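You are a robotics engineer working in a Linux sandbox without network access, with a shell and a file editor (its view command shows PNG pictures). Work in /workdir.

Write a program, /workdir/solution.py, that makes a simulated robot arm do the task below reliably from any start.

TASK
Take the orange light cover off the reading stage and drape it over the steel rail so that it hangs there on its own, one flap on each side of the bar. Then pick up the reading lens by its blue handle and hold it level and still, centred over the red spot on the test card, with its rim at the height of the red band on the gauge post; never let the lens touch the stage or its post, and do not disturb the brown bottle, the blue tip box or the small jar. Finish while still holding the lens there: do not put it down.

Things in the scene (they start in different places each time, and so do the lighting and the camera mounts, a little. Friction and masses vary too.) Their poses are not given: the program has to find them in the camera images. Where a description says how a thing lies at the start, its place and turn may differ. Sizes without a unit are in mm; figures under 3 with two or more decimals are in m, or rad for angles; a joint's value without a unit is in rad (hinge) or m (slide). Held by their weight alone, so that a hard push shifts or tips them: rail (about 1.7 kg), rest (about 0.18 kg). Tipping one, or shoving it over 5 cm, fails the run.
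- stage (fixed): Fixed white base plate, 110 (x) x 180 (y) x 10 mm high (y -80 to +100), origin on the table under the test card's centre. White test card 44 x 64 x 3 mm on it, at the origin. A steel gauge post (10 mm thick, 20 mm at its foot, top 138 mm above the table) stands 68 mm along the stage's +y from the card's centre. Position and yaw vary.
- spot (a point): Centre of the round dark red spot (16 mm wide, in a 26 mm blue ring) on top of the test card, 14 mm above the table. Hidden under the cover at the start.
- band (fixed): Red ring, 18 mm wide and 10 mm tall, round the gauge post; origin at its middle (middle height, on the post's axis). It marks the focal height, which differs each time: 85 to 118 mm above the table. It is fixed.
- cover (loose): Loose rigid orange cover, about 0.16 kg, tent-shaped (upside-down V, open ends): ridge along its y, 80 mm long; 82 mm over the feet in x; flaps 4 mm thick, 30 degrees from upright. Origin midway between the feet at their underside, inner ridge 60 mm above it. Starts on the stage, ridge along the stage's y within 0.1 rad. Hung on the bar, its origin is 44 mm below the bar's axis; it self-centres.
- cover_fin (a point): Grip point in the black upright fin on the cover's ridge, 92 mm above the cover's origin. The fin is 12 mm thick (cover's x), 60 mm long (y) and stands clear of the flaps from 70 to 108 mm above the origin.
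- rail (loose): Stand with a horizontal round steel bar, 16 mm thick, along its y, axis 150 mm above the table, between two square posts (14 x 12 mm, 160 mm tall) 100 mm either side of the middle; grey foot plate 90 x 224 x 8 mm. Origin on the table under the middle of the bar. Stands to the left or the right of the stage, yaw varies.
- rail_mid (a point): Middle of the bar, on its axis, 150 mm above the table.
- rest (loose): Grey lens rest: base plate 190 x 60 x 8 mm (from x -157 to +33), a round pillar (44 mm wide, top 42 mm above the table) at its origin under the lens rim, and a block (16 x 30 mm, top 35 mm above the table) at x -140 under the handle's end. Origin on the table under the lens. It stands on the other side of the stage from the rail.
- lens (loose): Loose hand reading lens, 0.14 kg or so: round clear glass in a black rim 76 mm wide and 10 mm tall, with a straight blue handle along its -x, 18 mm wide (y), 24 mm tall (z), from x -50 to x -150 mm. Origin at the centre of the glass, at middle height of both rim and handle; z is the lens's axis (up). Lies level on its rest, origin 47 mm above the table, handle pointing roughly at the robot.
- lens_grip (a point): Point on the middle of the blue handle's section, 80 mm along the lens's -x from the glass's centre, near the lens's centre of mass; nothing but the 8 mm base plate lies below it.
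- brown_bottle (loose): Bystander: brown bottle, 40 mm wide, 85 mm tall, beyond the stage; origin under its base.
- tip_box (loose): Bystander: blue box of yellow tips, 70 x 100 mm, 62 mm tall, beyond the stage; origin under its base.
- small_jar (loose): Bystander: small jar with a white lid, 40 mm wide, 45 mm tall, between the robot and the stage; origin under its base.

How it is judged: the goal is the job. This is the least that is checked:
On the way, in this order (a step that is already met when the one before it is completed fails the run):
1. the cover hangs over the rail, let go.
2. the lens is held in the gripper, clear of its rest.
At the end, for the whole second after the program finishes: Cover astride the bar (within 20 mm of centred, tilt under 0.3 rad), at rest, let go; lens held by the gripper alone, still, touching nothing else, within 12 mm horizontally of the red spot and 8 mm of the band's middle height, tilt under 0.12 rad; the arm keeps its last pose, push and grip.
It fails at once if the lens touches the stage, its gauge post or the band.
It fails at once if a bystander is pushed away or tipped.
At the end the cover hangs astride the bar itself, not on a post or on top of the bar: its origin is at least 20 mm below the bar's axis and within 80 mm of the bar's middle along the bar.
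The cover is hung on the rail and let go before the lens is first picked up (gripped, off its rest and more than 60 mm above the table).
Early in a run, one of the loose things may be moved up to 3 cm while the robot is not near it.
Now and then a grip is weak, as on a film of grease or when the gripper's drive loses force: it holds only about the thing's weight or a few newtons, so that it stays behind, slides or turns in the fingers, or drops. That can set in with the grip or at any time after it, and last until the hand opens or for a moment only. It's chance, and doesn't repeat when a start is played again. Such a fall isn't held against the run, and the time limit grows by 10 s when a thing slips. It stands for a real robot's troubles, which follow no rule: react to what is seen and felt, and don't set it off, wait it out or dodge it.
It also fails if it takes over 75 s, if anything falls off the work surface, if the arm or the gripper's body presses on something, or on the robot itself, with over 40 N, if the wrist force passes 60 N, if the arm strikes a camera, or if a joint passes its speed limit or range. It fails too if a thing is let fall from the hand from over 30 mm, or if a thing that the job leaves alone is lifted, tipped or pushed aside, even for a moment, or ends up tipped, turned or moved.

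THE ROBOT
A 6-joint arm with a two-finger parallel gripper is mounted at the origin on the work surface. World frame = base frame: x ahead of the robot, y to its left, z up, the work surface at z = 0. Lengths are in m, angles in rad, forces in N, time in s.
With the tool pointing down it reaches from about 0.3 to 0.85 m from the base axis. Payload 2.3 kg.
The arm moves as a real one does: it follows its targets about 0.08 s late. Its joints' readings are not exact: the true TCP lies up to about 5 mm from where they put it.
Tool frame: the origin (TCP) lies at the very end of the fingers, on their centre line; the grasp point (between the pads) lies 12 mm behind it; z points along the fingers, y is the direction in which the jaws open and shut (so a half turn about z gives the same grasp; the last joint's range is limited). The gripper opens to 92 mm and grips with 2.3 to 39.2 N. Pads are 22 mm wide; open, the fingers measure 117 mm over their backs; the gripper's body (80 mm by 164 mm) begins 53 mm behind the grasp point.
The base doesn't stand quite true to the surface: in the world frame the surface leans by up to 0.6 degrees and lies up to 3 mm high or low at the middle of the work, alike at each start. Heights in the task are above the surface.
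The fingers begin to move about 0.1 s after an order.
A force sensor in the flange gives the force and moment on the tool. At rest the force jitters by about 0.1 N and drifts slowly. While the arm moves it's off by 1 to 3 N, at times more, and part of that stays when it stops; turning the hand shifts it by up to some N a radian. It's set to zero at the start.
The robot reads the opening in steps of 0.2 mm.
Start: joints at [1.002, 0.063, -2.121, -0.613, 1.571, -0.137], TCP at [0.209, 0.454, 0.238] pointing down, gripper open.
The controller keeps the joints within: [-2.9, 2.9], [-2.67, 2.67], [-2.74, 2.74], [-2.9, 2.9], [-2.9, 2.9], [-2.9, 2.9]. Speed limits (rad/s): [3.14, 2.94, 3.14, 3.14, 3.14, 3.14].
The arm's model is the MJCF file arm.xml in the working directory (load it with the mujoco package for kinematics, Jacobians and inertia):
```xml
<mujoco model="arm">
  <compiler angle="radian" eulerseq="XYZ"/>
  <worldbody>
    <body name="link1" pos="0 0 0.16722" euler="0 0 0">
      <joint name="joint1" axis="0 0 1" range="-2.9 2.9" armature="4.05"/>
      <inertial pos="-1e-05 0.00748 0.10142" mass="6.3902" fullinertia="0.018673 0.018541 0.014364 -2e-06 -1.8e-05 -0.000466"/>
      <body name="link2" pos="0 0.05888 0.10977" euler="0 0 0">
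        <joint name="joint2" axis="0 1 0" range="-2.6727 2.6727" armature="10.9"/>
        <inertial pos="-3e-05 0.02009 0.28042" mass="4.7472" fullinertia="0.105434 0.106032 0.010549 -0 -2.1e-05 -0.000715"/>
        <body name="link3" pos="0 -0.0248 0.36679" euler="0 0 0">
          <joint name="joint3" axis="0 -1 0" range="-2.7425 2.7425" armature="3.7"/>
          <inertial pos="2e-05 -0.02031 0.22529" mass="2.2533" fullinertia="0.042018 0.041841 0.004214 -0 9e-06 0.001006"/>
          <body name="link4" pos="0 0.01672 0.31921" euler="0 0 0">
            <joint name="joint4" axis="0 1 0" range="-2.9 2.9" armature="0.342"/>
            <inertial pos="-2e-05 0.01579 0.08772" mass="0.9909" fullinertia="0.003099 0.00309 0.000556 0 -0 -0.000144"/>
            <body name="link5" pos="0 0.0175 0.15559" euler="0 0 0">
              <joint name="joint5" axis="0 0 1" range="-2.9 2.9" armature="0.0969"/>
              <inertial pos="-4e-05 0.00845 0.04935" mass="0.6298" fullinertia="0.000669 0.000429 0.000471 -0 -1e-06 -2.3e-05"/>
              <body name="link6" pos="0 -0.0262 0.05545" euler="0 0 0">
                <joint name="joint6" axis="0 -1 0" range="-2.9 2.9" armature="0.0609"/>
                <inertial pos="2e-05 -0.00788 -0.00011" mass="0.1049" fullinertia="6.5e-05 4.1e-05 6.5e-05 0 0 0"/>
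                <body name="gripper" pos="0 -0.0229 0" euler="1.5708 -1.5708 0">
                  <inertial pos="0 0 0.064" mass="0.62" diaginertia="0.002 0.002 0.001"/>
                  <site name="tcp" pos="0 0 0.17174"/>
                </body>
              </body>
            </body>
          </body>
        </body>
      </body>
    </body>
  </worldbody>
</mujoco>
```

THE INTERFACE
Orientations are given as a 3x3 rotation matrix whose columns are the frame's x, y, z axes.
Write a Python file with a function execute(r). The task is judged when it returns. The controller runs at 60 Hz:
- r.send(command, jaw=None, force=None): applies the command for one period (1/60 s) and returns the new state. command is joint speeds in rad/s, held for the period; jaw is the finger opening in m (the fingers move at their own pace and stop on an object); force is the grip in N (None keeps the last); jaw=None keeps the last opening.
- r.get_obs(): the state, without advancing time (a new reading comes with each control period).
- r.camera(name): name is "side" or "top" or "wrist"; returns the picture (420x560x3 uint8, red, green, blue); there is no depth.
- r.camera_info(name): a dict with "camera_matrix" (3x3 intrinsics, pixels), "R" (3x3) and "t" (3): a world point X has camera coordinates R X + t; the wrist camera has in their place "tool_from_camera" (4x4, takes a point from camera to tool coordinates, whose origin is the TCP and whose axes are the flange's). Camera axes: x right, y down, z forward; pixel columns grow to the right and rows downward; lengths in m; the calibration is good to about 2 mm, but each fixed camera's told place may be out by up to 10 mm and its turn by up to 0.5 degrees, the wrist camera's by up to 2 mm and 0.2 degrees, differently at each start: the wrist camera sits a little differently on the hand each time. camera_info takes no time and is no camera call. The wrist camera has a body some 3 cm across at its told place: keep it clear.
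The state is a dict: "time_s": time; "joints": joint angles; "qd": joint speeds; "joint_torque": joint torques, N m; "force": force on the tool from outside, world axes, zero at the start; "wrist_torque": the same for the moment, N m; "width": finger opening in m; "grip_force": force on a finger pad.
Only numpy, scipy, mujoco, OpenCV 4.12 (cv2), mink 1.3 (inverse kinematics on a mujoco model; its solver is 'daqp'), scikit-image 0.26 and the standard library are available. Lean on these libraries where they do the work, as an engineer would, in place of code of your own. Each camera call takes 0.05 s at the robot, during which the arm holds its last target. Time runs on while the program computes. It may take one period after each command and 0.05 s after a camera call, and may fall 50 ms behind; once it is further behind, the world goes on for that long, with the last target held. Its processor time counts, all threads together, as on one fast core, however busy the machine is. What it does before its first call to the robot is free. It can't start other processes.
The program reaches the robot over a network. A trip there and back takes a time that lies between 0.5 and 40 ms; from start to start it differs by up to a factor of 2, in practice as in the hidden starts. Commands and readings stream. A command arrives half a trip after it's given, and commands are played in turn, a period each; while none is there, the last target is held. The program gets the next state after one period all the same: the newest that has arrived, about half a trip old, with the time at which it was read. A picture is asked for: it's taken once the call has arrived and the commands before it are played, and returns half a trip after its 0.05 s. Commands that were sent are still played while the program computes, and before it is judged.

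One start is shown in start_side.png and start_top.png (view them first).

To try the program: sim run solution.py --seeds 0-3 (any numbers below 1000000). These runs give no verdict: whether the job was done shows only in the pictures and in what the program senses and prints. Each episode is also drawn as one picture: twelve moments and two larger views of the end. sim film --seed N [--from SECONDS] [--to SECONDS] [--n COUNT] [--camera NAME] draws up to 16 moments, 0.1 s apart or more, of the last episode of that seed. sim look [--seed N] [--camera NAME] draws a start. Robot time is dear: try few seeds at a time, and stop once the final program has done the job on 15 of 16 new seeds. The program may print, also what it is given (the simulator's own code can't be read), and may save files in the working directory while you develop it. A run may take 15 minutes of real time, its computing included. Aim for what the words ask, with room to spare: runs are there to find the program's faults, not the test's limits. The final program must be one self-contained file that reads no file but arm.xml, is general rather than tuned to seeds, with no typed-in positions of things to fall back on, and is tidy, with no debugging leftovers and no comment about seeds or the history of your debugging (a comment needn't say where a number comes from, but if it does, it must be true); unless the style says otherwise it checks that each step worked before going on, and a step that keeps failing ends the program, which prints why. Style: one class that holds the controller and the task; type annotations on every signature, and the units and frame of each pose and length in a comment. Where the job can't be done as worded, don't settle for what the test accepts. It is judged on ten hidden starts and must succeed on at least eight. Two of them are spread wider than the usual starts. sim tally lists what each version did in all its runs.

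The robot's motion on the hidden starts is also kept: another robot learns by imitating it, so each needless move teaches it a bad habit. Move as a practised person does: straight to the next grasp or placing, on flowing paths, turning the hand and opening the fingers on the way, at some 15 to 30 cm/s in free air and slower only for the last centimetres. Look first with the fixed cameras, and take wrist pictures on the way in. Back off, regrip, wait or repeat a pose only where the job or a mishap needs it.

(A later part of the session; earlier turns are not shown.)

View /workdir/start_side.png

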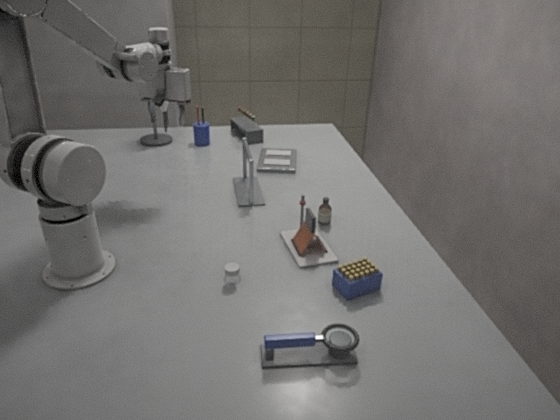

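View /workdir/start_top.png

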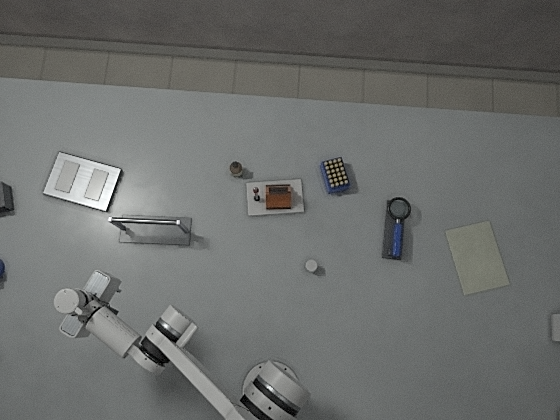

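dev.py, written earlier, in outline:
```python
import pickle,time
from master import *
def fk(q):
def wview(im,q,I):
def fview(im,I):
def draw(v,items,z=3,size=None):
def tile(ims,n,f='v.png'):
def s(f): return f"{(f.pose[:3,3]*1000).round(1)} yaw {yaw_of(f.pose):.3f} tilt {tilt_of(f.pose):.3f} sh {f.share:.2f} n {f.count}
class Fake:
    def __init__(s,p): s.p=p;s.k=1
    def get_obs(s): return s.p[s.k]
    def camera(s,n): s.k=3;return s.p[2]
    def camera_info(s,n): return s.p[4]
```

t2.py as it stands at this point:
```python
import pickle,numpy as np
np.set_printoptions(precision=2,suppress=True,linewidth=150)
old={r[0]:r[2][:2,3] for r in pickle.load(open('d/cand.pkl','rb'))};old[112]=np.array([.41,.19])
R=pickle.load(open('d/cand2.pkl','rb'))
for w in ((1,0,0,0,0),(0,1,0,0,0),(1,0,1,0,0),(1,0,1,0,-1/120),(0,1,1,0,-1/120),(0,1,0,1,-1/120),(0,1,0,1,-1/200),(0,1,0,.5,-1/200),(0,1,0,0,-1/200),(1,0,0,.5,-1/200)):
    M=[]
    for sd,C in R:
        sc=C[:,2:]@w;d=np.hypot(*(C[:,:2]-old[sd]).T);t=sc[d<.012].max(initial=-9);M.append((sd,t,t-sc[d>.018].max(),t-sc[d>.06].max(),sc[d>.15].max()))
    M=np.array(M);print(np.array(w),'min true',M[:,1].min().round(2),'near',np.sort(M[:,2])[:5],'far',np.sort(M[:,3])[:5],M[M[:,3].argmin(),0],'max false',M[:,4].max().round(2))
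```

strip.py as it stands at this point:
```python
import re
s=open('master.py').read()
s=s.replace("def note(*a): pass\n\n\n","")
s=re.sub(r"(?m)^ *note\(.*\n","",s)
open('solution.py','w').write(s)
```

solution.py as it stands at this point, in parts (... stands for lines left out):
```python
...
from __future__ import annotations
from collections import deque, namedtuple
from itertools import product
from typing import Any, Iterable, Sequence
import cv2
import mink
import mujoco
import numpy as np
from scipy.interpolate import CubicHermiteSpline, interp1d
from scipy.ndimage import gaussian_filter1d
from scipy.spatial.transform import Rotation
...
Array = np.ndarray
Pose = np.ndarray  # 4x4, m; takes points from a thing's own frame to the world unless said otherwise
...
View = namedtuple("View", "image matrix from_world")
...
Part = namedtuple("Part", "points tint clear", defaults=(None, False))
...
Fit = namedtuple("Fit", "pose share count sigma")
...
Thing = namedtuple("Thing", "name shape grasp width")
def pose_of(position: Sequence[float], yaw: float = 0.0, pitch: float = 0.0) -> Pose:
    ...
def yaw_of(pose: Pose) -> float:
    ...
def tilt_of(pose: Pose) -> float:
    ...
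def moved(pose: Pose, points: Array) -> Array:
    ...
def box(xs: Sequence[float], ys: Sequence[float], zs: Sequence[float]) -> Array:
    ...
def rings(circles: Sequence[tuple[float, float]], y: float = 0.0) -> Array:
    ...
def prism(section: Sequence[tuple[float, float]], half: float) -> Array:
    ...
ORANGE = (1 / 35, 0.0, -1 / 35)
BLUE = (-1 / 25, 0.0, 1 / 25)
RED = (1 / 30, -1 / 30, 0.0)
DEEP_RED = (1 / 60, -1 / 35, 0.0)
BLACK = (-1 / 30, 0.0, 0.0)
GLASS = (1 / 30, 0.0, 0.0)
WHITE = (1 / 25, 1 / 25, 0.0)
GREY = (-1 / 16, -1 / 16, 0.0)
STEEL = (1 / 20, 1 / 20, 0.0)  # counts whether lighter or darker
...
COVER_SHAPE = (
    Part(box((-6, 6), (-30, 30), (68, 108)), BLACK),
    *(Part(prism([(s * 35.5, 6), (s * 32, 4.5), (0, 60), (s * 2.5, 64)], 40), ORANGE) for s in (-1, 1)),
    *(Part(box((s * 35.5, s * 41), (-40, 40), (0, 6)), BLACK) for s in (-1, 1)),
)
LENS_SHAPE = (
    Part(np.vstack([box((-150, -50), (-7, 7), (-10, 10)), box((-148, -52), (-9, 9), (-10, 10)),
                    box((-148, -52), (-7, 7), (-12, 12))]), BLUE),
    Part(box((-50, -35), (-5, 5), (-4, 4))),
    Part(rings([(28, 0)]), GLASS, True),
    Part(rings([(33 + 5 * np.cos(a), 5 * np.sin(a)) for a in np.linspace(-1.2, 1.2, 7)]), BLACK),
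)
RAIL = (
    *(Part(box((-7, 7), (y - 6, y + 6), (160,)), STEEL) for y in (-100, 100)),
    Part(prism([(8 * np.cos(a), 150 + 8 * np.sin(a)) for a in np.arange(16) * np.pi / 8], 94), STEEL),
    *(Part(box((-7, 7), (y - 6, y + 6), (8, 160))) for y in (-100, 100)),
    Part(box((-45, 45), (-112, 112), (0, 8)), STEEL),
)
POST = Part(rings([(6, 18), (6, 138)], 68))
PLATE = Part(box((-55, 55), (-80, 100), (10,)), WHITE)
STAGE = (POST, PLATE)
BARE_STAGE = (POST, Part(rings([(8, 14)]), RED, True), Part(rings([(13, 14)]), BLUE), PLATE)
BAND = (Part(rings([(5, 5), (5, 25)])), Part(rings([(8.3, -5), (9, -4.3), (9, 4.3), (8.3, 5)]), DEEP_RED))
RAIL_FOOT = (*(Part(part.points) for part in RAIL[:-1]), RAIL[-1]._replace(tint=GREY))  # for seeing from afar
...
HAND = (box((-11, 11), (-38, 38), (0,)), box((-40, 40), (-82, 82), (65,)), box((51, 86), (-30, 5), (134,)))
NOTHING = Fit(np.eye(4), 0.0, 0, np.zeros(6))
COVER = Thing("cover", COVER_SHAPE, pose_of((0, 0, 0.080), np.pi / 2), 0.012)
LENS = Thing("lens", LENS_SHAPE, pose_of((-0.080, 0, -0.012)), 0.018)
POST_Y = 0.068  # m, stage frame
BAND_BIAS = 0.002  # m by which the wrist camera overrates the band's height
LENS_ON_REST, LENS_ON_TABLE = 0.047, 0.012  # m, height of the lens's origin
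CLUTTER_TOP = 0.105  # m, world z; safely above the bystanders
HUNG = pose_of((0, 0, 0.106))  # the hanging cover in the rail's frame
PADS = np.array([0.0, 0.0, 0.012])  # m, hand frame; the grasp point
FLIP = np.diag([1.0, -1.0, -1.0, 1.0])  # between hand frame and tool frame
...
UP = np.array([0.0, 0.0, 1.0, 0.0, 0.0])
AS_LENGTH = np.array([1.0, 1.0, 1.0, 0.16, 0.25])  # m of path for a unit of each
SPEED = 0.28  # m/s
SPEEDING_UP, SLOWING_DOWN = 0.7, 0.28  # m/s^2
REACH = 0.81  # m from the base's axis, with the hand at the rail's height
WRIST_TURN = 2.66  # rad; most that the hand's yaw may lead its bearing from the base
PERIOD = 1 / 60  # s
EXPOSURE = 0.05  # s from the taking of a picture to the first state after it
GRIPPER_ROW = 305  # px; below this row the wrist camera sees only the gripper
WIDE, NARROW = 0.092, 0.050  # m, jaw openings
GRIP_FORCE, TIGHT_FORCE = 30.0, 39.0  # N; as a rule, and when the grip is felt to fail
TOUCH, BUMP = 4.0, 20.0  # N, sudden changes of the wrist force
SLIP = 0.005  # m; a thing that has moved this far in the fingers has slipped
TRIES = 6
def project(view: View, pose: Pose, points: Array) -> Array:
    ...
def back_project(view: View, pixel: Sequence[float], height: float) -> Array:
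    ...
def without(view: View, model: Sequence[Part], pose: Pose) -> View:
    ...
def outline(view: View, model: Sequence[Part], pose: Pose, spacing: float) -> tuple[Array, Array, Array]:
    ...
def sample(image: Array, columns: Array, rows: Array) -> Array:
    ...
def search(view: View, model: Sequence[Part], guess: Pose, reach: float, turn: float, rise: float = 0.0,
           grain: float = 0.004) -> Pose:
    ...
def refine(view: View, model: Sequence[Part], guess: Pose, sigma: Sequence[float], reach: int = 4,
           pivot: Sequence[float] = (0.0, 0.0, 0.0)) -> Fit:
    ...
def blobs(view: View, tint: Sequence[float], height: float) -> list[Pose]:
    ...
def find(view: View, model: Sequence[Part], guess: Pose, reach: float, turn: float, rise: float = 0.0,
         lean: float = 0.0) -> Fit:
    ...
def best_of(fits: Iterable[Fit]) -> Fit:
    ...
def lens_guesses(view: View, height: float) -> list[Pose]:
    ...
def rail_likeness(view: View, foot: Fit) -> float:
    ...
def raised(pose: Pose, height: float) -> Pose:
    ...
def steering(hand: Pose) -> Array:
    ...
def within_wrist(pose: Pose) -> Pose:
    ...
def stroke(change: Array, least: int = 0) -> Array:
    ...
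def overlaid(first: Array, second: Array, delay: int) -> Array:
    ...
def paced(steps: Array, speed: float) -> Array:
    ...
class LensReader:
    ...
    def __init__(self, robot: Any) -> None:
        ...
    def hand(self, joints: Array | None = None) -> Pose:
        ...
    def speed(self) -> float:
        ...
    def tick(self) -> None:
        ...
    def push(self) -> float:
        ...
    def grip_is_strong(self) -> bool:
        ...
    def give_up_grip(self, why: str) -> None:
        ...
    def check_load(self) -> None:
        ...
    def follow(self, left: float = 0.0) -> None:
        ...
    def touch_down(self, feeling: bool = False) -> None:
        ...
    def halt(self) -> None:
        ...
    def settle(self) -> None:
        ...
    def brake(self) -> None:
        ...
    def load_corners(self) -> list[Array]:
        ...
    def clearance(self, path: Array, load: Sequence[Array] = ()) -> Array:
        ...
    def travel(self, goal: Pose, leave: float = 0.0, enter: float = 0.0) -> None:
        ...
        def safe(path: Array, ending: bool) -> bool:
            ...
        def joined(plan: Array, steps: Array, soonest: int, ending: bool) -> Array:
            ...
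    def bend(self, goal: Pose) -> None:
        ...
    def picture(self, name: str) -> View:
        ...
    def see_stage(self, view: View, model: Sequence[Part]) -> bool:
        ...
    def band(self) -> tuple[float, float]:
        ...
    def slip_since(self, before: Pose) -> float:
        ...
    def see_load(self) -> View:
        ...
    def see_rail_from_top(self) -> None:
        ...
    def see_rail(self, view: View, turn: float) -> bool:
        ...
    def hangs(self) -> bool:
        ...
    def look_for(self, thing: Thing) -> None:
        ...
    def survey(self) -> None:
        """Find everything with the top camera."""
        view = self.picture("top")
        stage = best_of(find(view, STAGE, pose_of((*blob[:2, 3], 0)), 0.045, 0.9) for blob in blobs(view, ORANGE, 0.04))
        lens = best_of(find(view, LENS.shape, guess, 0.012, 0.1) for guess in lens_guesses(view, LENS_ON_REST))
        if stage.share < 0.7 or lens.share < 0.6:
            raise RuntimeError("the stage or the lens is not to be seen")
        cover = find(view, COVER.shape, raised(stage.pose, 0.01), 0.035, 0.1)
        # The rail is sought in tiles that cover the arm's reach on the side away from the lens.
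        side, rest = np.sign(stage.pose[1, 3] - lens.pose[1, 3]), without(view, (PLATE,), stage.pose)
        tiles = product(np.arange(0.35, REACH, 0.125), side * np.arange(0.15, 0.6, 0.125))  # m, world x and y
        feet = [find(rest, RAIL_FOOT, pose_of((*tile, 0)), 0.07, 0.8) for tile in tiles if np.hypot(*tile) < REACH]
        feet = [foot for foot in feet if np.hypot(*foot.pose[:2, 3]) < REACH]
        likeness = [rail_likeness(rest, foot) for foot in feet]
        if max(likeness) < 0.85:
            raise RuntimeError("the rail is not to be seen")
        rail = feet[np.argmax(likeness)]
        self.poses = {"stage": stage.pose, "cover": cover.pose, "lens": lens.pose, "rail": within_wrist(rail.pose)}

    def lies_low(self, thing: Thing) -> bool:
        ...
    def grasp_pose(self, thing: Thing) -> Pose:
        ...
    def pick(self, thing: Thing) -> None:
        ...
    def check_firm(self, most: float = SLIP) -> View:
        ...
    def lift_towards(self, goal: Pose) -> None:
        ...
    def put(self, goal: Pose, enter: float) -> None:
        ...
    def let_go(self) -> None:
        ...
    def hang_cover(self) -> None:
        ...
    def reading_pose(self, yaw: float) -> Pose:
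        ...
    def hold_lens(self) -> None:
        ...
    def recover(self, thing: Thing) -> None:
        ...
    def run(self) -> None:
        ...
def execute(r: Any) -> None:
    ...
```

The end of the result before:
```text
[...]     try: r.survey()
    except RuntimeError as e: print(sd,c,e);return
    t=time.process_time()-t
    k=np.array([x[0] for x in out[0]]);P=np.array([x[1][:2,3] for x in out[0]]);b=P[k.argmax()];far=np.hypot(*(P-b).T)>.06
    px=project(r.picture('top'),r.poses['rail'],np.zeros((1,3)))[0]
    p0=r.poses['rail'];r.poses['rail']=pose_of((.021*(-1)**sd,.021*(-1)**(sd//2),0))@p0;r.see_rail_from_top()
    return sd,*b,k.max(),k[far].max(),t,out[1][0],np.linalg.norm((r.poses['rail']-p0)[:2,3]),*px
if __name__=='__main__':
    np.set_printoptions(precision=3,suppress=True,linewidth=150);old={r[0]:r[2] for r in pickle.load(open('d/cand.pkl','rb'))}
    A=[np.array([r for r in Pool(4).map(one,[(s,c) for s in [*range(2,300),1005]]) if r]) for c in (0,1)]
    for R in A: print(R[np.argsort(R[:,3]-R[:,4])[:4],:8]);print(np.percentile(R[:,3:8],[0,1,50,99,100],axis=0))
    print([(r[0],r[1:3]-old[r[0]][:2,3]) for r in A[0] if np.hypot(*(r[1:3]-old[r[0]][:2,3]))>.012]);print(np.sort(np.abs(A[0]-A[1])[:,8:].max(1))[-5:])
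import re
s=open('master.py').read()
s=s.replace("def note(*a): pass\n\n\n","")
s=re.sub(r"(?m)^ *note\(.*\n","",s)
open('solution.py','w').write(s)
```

```bash
cd /workdir && sed -n 283,470p master.py
```

```bash
cd /workdir && sed -n 471,648p master.py
```

```text
        shift = pose_of(change[:3])
        shift[:3, :3] = Rotation.from_rotvec(change[3:]).as_matrix()
        pose = guess @ pose_of(pivot) @ shift @ pose_of(np.negative(pivot))
    count = int((visible & (middle > 0.3) & (np.abs(miss - jacobian @ update) < 1.3)).sum())
    return Fit(pose, count / max(visible.sum(), 1), count, np.sqrt(np.diag(np.linalg.inv(information))))


def blobs(view: View, tint: Sequence[float], height: float) -> list[Pose]:
    """World poses of the patches of a colour in reach, taken to lie at `height` (m); x is the long way."""
    mask = np.nan_to_num(cv2.transform(view.image, np.float32([tint]))) > 0.6
    _, labels, stats, centres = cv2.connectedComponentsWithStats(mask.astype(np.uint8))
    poses = []
    for label in np.argsort(-stats[1:, cv2.CC_STAT_AREA]) + 1:
        place = back_project(view, centres[label], height)
        if stats[label, cv2.CC_STAT_AREA] > 40 and place[0] > 0.15 and 0.25 < np.hypot(*place[:2]) < 0.9:
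            axis = np.linalg.eigh(np.cov(np.nonzero(labels == label)[::-1]))[1][:, 1]
            along = back_project(view, centres[label] + axis, height) - place
            poses.append(pose_of(place, np.arctan2(along[1], along[0])))
    return poses[:4]


def find(view: View, model: Sequence[Part], guess: Pose, reach: float, turn: float, rise: float = 0.0,
         lean: float = 0.0) -> Fit:
    """Fit a thing within `reach` (m) and `turn` (rad) of `guess`, good to `rise` (m) in z and `lean` (rad) in tilt.

    A thing that seems nearly level is taken to be level.
    """
    fit = refine(view, model, search(view, model, guess, reach, turn), (0.01, 0.01, rise, lean, lean, 0.1))
    return fit._replace(pose=pose_of(fit.pose[:3, 3], yaw_of(fit.pose))) if tilt_of(fit.pose) < 0.08 else fit


def best_of(fits: Iterable[Fit]) -> Fit:
    """The fit with most to show for it."""
    return max(fits, key=lambda fit: fit.share * min(fit.count, 80), default=NOTHING)


def lens_guesses(view: View, height: float) -> list[Pose]:
    """World poses that a level lens at `height` (m) may have, going by the blue patches."""
    return [blob @ pose_of((0, 0, 0), turn) @ pose_of((0.1, 0, 0))
            for blob in blobs(view, BLUE, height) for turn in (0, np.pi)]


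def edge_strength(view: View, model: Sequence[Part], pose: Pose) -> float:
    """How clearly a thing's outline at `pose` (world) shows, from 0 to 1."""
    places, normals, tints = outline(view, model, pose, 2.0)
    pixels, across = project(view, pose, places), np.array([-1.3, 1.3])  # px
    colours = sample(view.image, pixels[:, :1] + normals[:, :1] * across, pixels[:, 1:] + normals[:, 1:] * across)
    step = ((colours[:, 0] - colours[:, 1]) * tints).sum(1)
    return float(np.nan_to_num(np.where((tints == STEEL).all(1), np.abs(step), step)).clip(-0.5, 1).mean())


def find_rail(view: View, guess: Pose, reach: float, turn: float) -> tuple[float, Pose]:
    """The rail in a top picture, within `reach` (m) and `turn` (rad) of `guess`.

    Returns how much it looks like bar and posts over a plain plate (up to 2), and its world pose.
    """
    rough = search(view, RAIL_FOOT, guess, reach, turn, grain=0.006)
    pose = refine(view, RAIL_FOOT, rough, (0.01, 0.01, 0, 0, 0, 0.1), 4).pose
    pixels = project(view, pose, box(np.linspace(-36, 36, 9), np.linspace(-100, 100, 21), (8,)))
    greys = sample(without(view, RAIL[:-1], pose).image, pixels[:, :1], pixels[:, 1:]).mean(2)
    if np.isfinite(greys).mean() < 0.3 or np.hypot(*pose[:2, 3]) > REACH:
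        return 0.0, pose
    edges = edge_strength(view, RAIL_FOOT, pose) + edge_strength(view, RAIL, search(view, RAIL, pose, 0.008, 0.03))
    return edges - float(np.ptp(np.nanpercentile(greys, (25, 85)))) / 120, pose


def raised(pose: Pose, height: float) -> Pose:
    """A world pose, `height` (m) further up."""
    return pose_of((0, 0, height)) @ pose


def steering(hand: Pose) -> Array:
    """World x, y, z (m), yaw and pitch (rad) of a hand pose, the yaw within a half turn of its bearing."""
    bearing = np.arctan2(hand[1, 3], hand[0, 3])
    yaw = bearing + (yaw_of(hand) - bearing + np.pi) % (2 * np.pi) - np.pi
    return np.r_[hand[:3, 3], yaw, np.clip(-np.arcsin(hand[2, 0]), -0.7, 0.7)]


def within_wrist(pose: Pose) -> Pose:
    """World pose of the cover or the rail, turned end for end if the wrist could not follow it otherwise."""
    lead = (yaw_of(pose @ COVER.grasp) - np.arctan2(pose[1, 3], pose[0, 3])) % (2 * np.pi)
    return pose @ pose_of((0, 0, 0), np.pi) if WRIST_TURN < lead < WRIST_TURN + np.pi else pose


def stroke(change: Array, least: int = 0) -> Array:
    """At least `least` steps, swelling and fading, that add up to `change` of the steering numbers."""
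    steady = max(int(np.linalg.norm(change * AS_LENGTH) / SPEED / PERIOD), least - 24, 6)
    shape = np.convolve(np.ones(steady), np.hanning(26))
    return np.outer(shape / shape.sum(), change)


def overlaid(first: Array, second: Array, delay: int) -> Array:
    """Two runs of steps added up, the second beginning `delay` steps after the first."""
    total = np.zeros((max(len(first), delay + len(second)), 5))
    total[:len(first)] = first
    total[delay:delay + len(second)] += second
    return total


def paced(steps: Array, speed: float) -> Array:
    """The path of `steps` in steps of one period: from `speed` (m/s), slower in bends, to a gentle stop."""
    along = np.r_[0.0, np.cumsum(np.linalg.norm(steps * AS_LENGTH, axis=1))]
    if along[-1] < 0.0005:
        return steps.sum(0, keepdims=True)
    path = interp1d(along + np.arange(len(along)) * 1e-12, np.cumsum(np.r_[np.zeros((1, 5)), steps], 0), axis=0)
    marks, apart = np.linspace(0, along[-1], int(along[-1] / 0.0002) + 2, retstep=True)
    heading = gaussian_filter1d(np.gradient(path(marks) * AS_LENGTH, apart, axis=0), 15, axis=0, mode="nearest")
    curvature = np.linalg.norm(np.gradient(heading, apart, axis=0), axis=1)
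    squared = np.minimum(SPEED ** 2, 1.5 * SPEEDING_UP / (curvature + 1e-9))
    squared[0], squared[-1] = speed ** 2, 0.0
    gain = 2 * SPEEDING_UP * marks
    for way in (1, -1):  # limit the acceleration, then the braking for bends
        squared = (np.minimum.accumulate(squared[::way] - gain) + gain)[::way]
    speeds = np.sqrt(np.clip(squared, 0, 2 * SLOWING_DOWN * marks[::-1]))
    times = np.r_[0.0, np.cumsum(2 * apart / (speeds[1:] + speeds[:-1]))]
    return np.diff(path(np.interp(np.arange(0, times[-1] + PERIOD, PERIOD), times, marks)), axis=0)


class LensReader:
    """The arm's controller and the task. A check that fails raises RuntimeError with the reason."""

    def __init__(self, robot: Any) -> None:
        model = mujoco.MjModel.from_xml_path("arm.xml")
        self.sensed, self.ordered = mink.Configuration(model), mink.Configuration(model)
        self.tcp_task = mink.FrameTask("tcp", "site", position_cost=1.0, orientation_cost=0.3)
        self.limits = [mink.ConfigurationLimit(model, min_distance_from_limits=0.02),
                       mink.VelocityLimit(model, {f"joint{i}": 2.3 for i in range(1, 7)})]
        self.robot = robot
        self.state = robot.get_obs()
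        self.ordered.update(self.state["joints"])
        self.forces = deque([self.state["force"]], maxlen=30)  # N, world; the latest readings
        self.target = steering(self.hand())
        self.plan = np.zeros((0, 5))  # changes of the target still to come, one a period
        self.jaw = WIDE  # m
        self.hand_seen = self.hand()  # world pose of the hand in the last wrist picture
        self.load: Thing | None = None  # what the hand holds
        self.slack = 0  # periods for which the grip on the load has felt weak
        self.slipping = False  # whether the load must be put back and gripped afresh
        self.hung = False  # whether the cover has been left on the bar
        self.gripped = self.held = np.eye(4)  # the load's pose in the hand frame: when gripped, and as last seen
        self.poses: dict[str, Pose] = {}  # world poses of the things, where each was last seen to rest
        self.top_error = np.zeros(3)  # m, world; to be added to what the top camera tells
        self.band_readings = [(0.1015, 0.015)]  # m above the table, and standard deviation; first, its known range

    # ---- Motion ----

    def hand(self, joints: Array | None = None) -> Pose:
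        """World pose of the hand frame at `joints` (rad), by default the ones last read."""
        self.sensed.update(self.state["joints"] if joints is None else joints)
        return self.sensed.get_transform_frame_to_world("tcp", "site").as_matrix() @ FLIP

    def speed(self) -> float:
        """Speed (m/s) at which the plan goes on."""
        return float(np.linalg.norm(self.plan[:1] * AS_LENGTH) / PERIOD)

    def tick(self) -> None:
        """Play one period of the plan."""
        self.target, self.plan = self.target + self.plan[:1].sum(0), self.plan[1:]
        self.tcp_task.set_target(mink.SE3.from_matrix(pose_of(self.target[:3], *self.target[3:]) @ FLIP))
        speeds = mink.solve_ik(self.ordered, [self.tcp_task], PERIOD, "daqp", damping=1e-6, limits=self.limits)
        self.ordered.integrate_inplace(speeds, PERIOD)
        self.state = self.robot.send(speeds, jaw=self.jaw, force=TIGHT_FORCE if self.slack else GRIP_FORCE)
        self.slack = self.slack + 1 if self.load and not self.grip_is_strong() else 0
        self.forces.append(self.state["force"])

    def push(self) -> float:
        """How much (N) the wrist force has just changed."""
        forces = np.array(self.forces)
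        return float(np.linalg.norm(forces[-3:].mean(0) - np.median(forces, axis=0)))

    def grip_is_strong(self) -> bool:
        """Whether the pads press about as hard as they should."""
        return self.state["grip_force"] > 0.9 * GRIP_FORCE

    def give_up_grip(self, why: str) -> None:
        """Fail, marking the load as one to be put back."""
        self.slipping = True
        raise RuntimeError(f"the {self.load.name} {why}")

    def check_load(self) -> None:
        """Fail if the jaws have closed where the load was, or if the lens, which must be held on, is held weakly."""
        if self.load and self.state["width"] < self.load.width - 0.004:
            name, self.load = self.load.name, None
            raise RuntimeError(f"the {name} slipped out of the fingers")
        if self.load is LENS and self.slack > 12 and not self.slipping:
            self.give_up_grip("is held weakly")

    def follow(self, left: float = 0.0) -> None:
```

```text
        """Play the plan until no more than `left` (m) of its path remains."""
        while np.linalg.norm(self.plan * AS_LENGTH, axis=1).sum() > left:
            self.tick()
            self.check_load()
            if self.push() > BUMP:
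                self.halt()
                raise RuntimeError("the hand bumped into something")

    def touch_down(self, feeling: bool = False) -> None:
        """Play the plan out, but stop near its end on touching something; creep there if `feeling` for a hard floor."""
        self.follow(0.02 if feeling else 0.012)
        if feeling:
            self.plan = np.tile(self.plan.sum(0) / 80, (80, 1))
        while len(self.plan):
            self.tick()
            if self.push() > TOUCH:
                self.halt()

    def halt(self) -> None:
        """Drop the plan and stay where the hand is."""
        self.target, self.plan = steering(self.hand()), self.plan[:0]
        self.forces.clear()

    def settle(self) -> None:
        """Play the plan out and let the arm come to rest."""
        self.follow()
        calm = 0
        for _ in range(40):
            self.tick()
            calm = calm + 1 if np.abs(self.state["qd"]).max() < 0.025 else 0
            if calm == 4:
                break
        self.check_load()

    def brake(self) -> None:
        """Replace the plan by a smooth stop."""
        self.plan = np.outer(np.linspace(1, 0, 14), self.plan[:1].sum(0))

    def load_corners(self) -> list[Array]:
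        """Corners (m, hand frame) of each piece of the load."""
        return [moved(self.held, part.points) for part in self.load.shape] if self.load else []

    def clearance(self, path: Array, load: Sequence[Array] = ()) -> Array:
        """Gap (m) from the hand and the `load` corners to the tall things, at each row of steering numbers."""
        columns = [(*moved(self.poses["stage"], (0, POST_Y, 0.138)), 0.009)]  # world x, y, top and radius, m
        columns += [(*moved(self.poses["rail"], (0, y, 0.160)), 0.010) for y in np.linspace(-0.1, 0.1, 9)]
        if self.hung:
            tops = ((0.0, 0.108), (-0.03, 0.03), (0.03, 0.03))  # m, cover frame; x and z of the fin and the flaps
            columns += [(*moved(self.poses["cover"], (x, y, z)), 0.008) for x, z in tops for y in (-0.03, 0.0, 0.03)]
        columns = np.array(columns)
        dx, dy = (columns[:, None, :2] - path[:, :2]).transpose(2, 0, 1)
        cos, sin = np.cos(path[:, 3]), np.sin(path[:, 3])
        local = np.stack([cos * dx + sin * dy, cos * dy - sin * dx], -1)
        gaps = []
        for corners in (*HAND, *load):
            low, high = corners.min(0), corners.max(0)
            beside = np.linalg.norm(local - np.clip(local, low[:2], high[:2]), axis=-1) - columns[:, 3:]
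            gaps.append(np.maximum(beside, path[:, 2] + low[2] - columns[:, 2:3]).min(0))
        return np.min(gaps, axis=0)

    def travel(self, goal: Pose, leave: float = 0.0, enter: float = 0.0) -> None:
        """Carry the plan on to the hand pose `goal` (world): up, across and down, blended as far as is safe.

        The first `leave` (m) up and the last `enter` (m) down are straight.
        """
        start, end = self.target + self.plan.sum(0), steering(goal)
        across = (end - start) * (1 - UP)
        load = self.load_corners()
        below = max([0.0] + [-corners[:, 2].min() for corners in load])  # m that the load hangs below the TCP
        room = np.maximum(self.clearance(np.array([start, end]), load) - 0.004, 0.0)  # m, at either end

        def safe(path: Array, ending: bool) -> bool:
            """Whether rows of steering numbers keep clear of everything, and if `ending` come in straight."""
            from_start, from_end = (np.linalg.norm((path - at) * (1, 1, 0, 0.08, 0), axis=1) for at in (start, end))
            bad = (path[:, 2] - below < CLUTTER_TOP) & (from_start > 0.015) & (from_end > 0.015)
            if leave:
                bad |= (path[:, 2] < start[2] + leave) & (from_start > 0.004) & (from_start < 0.04)
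            if enter and ending:
                bad |= (path[:, 2] < end[2] + enter) & (from_end > 0.004) & (from_end < 0.06)
            margin = np.minimum(0.024, np.minimum(room[0] + 0.2 * from_start, room[1] + 0.2 * from_end))
            bad |= (self.clearance(path, load) < margin) & (from_start > 0.005) & (from_end > 0.005)
            return not bad.any()

        def joined(plan: Array, steps: Array, soonest: int, ending: bool) -> Array:
            """The plan with `steps` laid over it as early as is safe, but not before step `soonest`."""
            for delay in range(max(soonest, 0), len(plan), 2):
                if safe(self.target + np.cumsum(overlaid(plan, steps, delay), 0), ending):
                    return overlaid(plan, steps, delay)
            return np.vstack([plan, steps])

        cruise = start + np.outer(np.linspace(0, 1, 60), across)
        cruise[:, 2] = max(start[2] + 1.3 * leave, end[2])
        while cruise[0, 2] < 0.35 and not safe(cruise, False):
            cruise[:, 2] += 0.008
        height, over = cruise[0, 2], stroke(across)
        plan = joined(overlaid(self.plan, stroke(UP * (height - start[2])), 0), over, 0, False)
        down = stroke(UP * (end[2] - height), int(0.6 * len(over)))
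        outlast = 10 if len(down) > 40 else 0  # steps; a long descent ends last, so that the path curves downwards
        self.plan = paced(joined(plan, down, len(plan) - len(down) + outlast, True), self.speed())

    def bend(self, goal: Pose) -> None:
        """Spread over the rest of the plan the small change that makes it end at the hand pose `goal` (world)."""
        change = steering(goal) - self.target - self.plan.sum(0)
        lengths = np.linalg.norm(self.plan * AS_LENGTH, axis=1)
        steps = self.plan + np.outer(lengths / lengths.sum(), change) if lengths.sum() > 0.001 else stroke(change)
        self.plan = paced(steps, self.speed())

    # ---- Seeing ----

    def picture(self, name: str) -> View:
        """Take a picture, balanced so that the table is mid grey."""
        before = self.state
        image = cv2.GaussianBlur(self.robot.camera(name).astype(np.float32), (0, 0), 0.7)
        after = self.state = self.robot.get_obs()
        image *= 128 / np.median(image[100:300:5, ::5], axis=(0, 1))
        info = self.robot.camera_info(name)
        if name != "wrist":
            from_world = np.eye(4)
            from_world[:3] = np.c_[info["R"], info["t"]]
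            return View(image, info["camera_matrix"], from_world @ pose_of(-self.top_error))
        joints = CubicHermiteSpline(*([before[key], after[key]] for key in ("time_s", "joints", "qd")))
        self.hand_seen = self.hand(joints(after["time_s"] - EXPOSURE))
        image[GRIPPER_ROW:] = np.nan
        view = View(image, info["camera_matrix"], np.linalg.inv(self.hand_seen @ FLIP @ info["tool_from_camera"]))
        half = 500 * after["width"]  # mm
        fingers = [Part(box((-11, 11), (side * half, side * (half + 13)), (0, 65))) for side in (-1, 1)]
        return without(view, fingers, self.hand_seen)

    def see_stage(self, view: View, model: Sequence[Part]) -> bool:
        """Update the stage and the band from a wrist picture; whether the stage shows.

        The first sight of the stage also tells how far out the top camera is.
        """
        first = not self.top_error.any()
        fit = find(view, model, self.poses["stage"], 0.035 if first else 0.01, 0.05, 0.006)
        note("stage", fit)
        if fit.share < 0.6 or fit.count < 50:
            return False
        if first:
            self.top_error = (fit.pose - self.poses["stage"])[:3, 3]
            self.poses = {name: pose_of(self.top_error) @ pose for name, pose in self.poses.items()}
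        self.poses["stage"] = fit.pose
        guess = search(view, BAND, fit.pose @ pose_of((0, POST_Y, 0.1)), 0, 0, 0.025)
        band = refine(view, BAND, guess, (0.0007, 0.0007, 0.02, 0, 0, 0), 3)
        note("band", band, band.pose[2, 3] - fit.pose[2, 3])
        if band.share > 0.65 and band.count > 20:
            self.band_readings.append((band.pose[2, 3] - fit.pose[2, 3] - BAND_BIAS, band.sigma[2]))
        return True

    def band(self) -> tuple[float, float]:
        """The band's height (m) above the table, and its standard deviation (m)."""
        heights, sigmas = np.transpose(self.band_readings)
        return float(np.average(heights, weights=sigmas ** -4)), float(sigmas.min())

    def slip_since(self, before: Pose) -> float:
        """How far (m) the load has slid or swung in the fingers since it had the pose `before` (hand frame)."""
        points = np.array([np.zeros(3), self.load.grasp[:3, 3]])
        shifts = (moved(self.held, points) - moved(before, points)) * (0.5, 0, 1)  # x is seen less surely, y is fixed
        return float(np.linalg.norm(shifts, axis=1).max())

    def see_load(self) -> View:
        """Update the load's pose in the hand from a wrist picture, and return the picture without the load."""
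        view = self.picture("wrist")
        self.check_load()
        shape, pivot = self.load.shape, moved(np.linalg.inv(self.held), PADS)
        sigma = (0.003, 0.003, 0.003, *(0.01 + 0.15 * np.abs(self.held[1, :3])))  # m, rad; turns about the jaw axis
        fit = refine(view, shape, self.hand_seen @ self.held, sigma, 6, pivot)
        if fit.share < 0.6:
            swung = (self.hand_seen @ pose_of(PADS, 0, pitch) @ pose_of(-PADS) @ self.gripped
                     for pitch in np.linspace(-1.0, 1.0, 11))
            fit = best_of([fit, *(refine(view, shape, search(view, shape, guess, 0.004, 0, 0.015), sigma, 6, pivot)
                                  for guess in swung)])
        note("held", fit._replace(pose=np.linalg.inv(self.hand_seen) @ fit.pose))
        if fit.share < 0.45 or fit.count < 40:
            self.give_up_grip("is not to be seen in the hand")
        self.held = np.linalg.inv(self.hand_seen) @ fit.pose
        note("slip", self.slip_since(self.gripped))
        if self.slip_since(self.gripped) < SLIP:
```

```bash
cd /workdir && cat > t2.py <<'E'
from dev import *
from multiprocessing import Pool
D=[pickle.load(open(f'd/cap{i}.pkl','rb')) for i in (0,1)]
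def one(a):
    sd,c=a
    r=LensReader(Fake(('top',D[0]['obs'],cv2.imread(f'd/top_{sd}.png')[...,::-1],D[0]['obs'],D[c]['top_info'])))
    view=r.picture('top');o=[sd]
    bl=blobs(view,ORANGE,0.04)
    for g in (0.004,0.006,0.008):
        fs=[refine(view,STAGE,search(view,STAGE,pose_of((*b[:2,3],0)),0.045,0.9,grain=g),(0.01,0.01,0,0,0,0.1),4) for b in bl]
        f=best_of(fs);o+=[f.share,max([x.share for x in fs if x is not f]+[0]),*f.pose[:2,3]]
    return o
if __name__=='__main__':
    np.set_printoptions(precision=3,suppress=True,linewidth=170)
    for c in (0,1):
        R=np.array(Pool(4).map(one,[(s,c) for s in [*range(2,300),1005]]))
        for k in (1,5,9): print(c,k,np.sort(R[:,k])[:6],np.sort(R[:,k+1])[-3:])
        d=np.maximum(np.abs(R[:,3:5]-R[:,7:9]).max(1),np.abs(R[:,11:13]-R[:,7:9]).max(1));print(R[d>.005])
E
OMP_NUM_THREADS=1 python t2.py
```

```text
0 1 [0.818 0.818 0.837 0.86  0.864 0.884] [0.605 0.61  0.628]
0 5 [0.818 0.837 0.837 0.841 0.86  0.864] [0.571 0.605 0.605]
0 9 [0.818 0.837 0.837 0.86  0.86  0.864] [0.476 0.595 0.634]
[]
1 1 [0.651 0.682 0.689 0.727 0.744 0.744] [0.568 0.571 0.581]
1 5 [0.628 0.682 0.682 0.705 0.721 0.727] [0.545 0.595 0.605]
1 9 [0.341 0.545 0.591 0.674 0.705 0.705] [0.558 0.581 0.595]
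[[ 42.      0.75    0.256   0.612  -0.04    0.795   0.279   0.611  -0.039   0.545   0.279   0.615  -0.082]
 [ 70.      0.977   0.419   0.583  -0.048   0.955   0.395   0.584  -0.047   0.341   0.15    0.535  -0.063]
 [148.      0.744   0.341   0.641  -0.103   0.744   0.262   0.64   -0.107   0.674   0.209   0.637  -0.146]
 [245.      0.651   0.302   0.648  -0.067   0.628   0.326   0.648  -0.067   0.791   0.302   0.657  -0.038]
 [262.      0.886   0.233   0.616   0.063   0.795   0.262   0.616   0.066   0.591   0.167   0.611   0.104]
 [295.      0.818   0.395   0.628   0.051   0.795   0.395   0.626   0.057   0.773   0.163   0.627   0.056]]
```

```bash
cd /workdir && sed -i 's/if stage.share < 0.7 or lens.share < 0.6:/if min(stage.share, lens.share) < 0.6:/' master.py && python strip.py && grep -c note solution.py; awk 'length>120' solution.py; python -m pyflakes solution.py 2>/dev/null; sim run solution.py --seeds 1005
```

```text
0
seed 1005: ran (17.02 s, 0.36 s of it while the program computed)
  peaks (forces smoothed over 0.04 s; joint_speed as a share of its limit): {'wrist_N': 3.21, 'joint_speed': 0.29}
  printed:
    The lens is seen 2.3 mm from its place, tilted 0.002 rad.
    Done: the cover hangs on the rail and the lens is held over the spot.
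seed 1005 drawn, picture: /workdir/pics/film_37_1005.png
1 run
```

View /workdir/pics/film_37_1005.png

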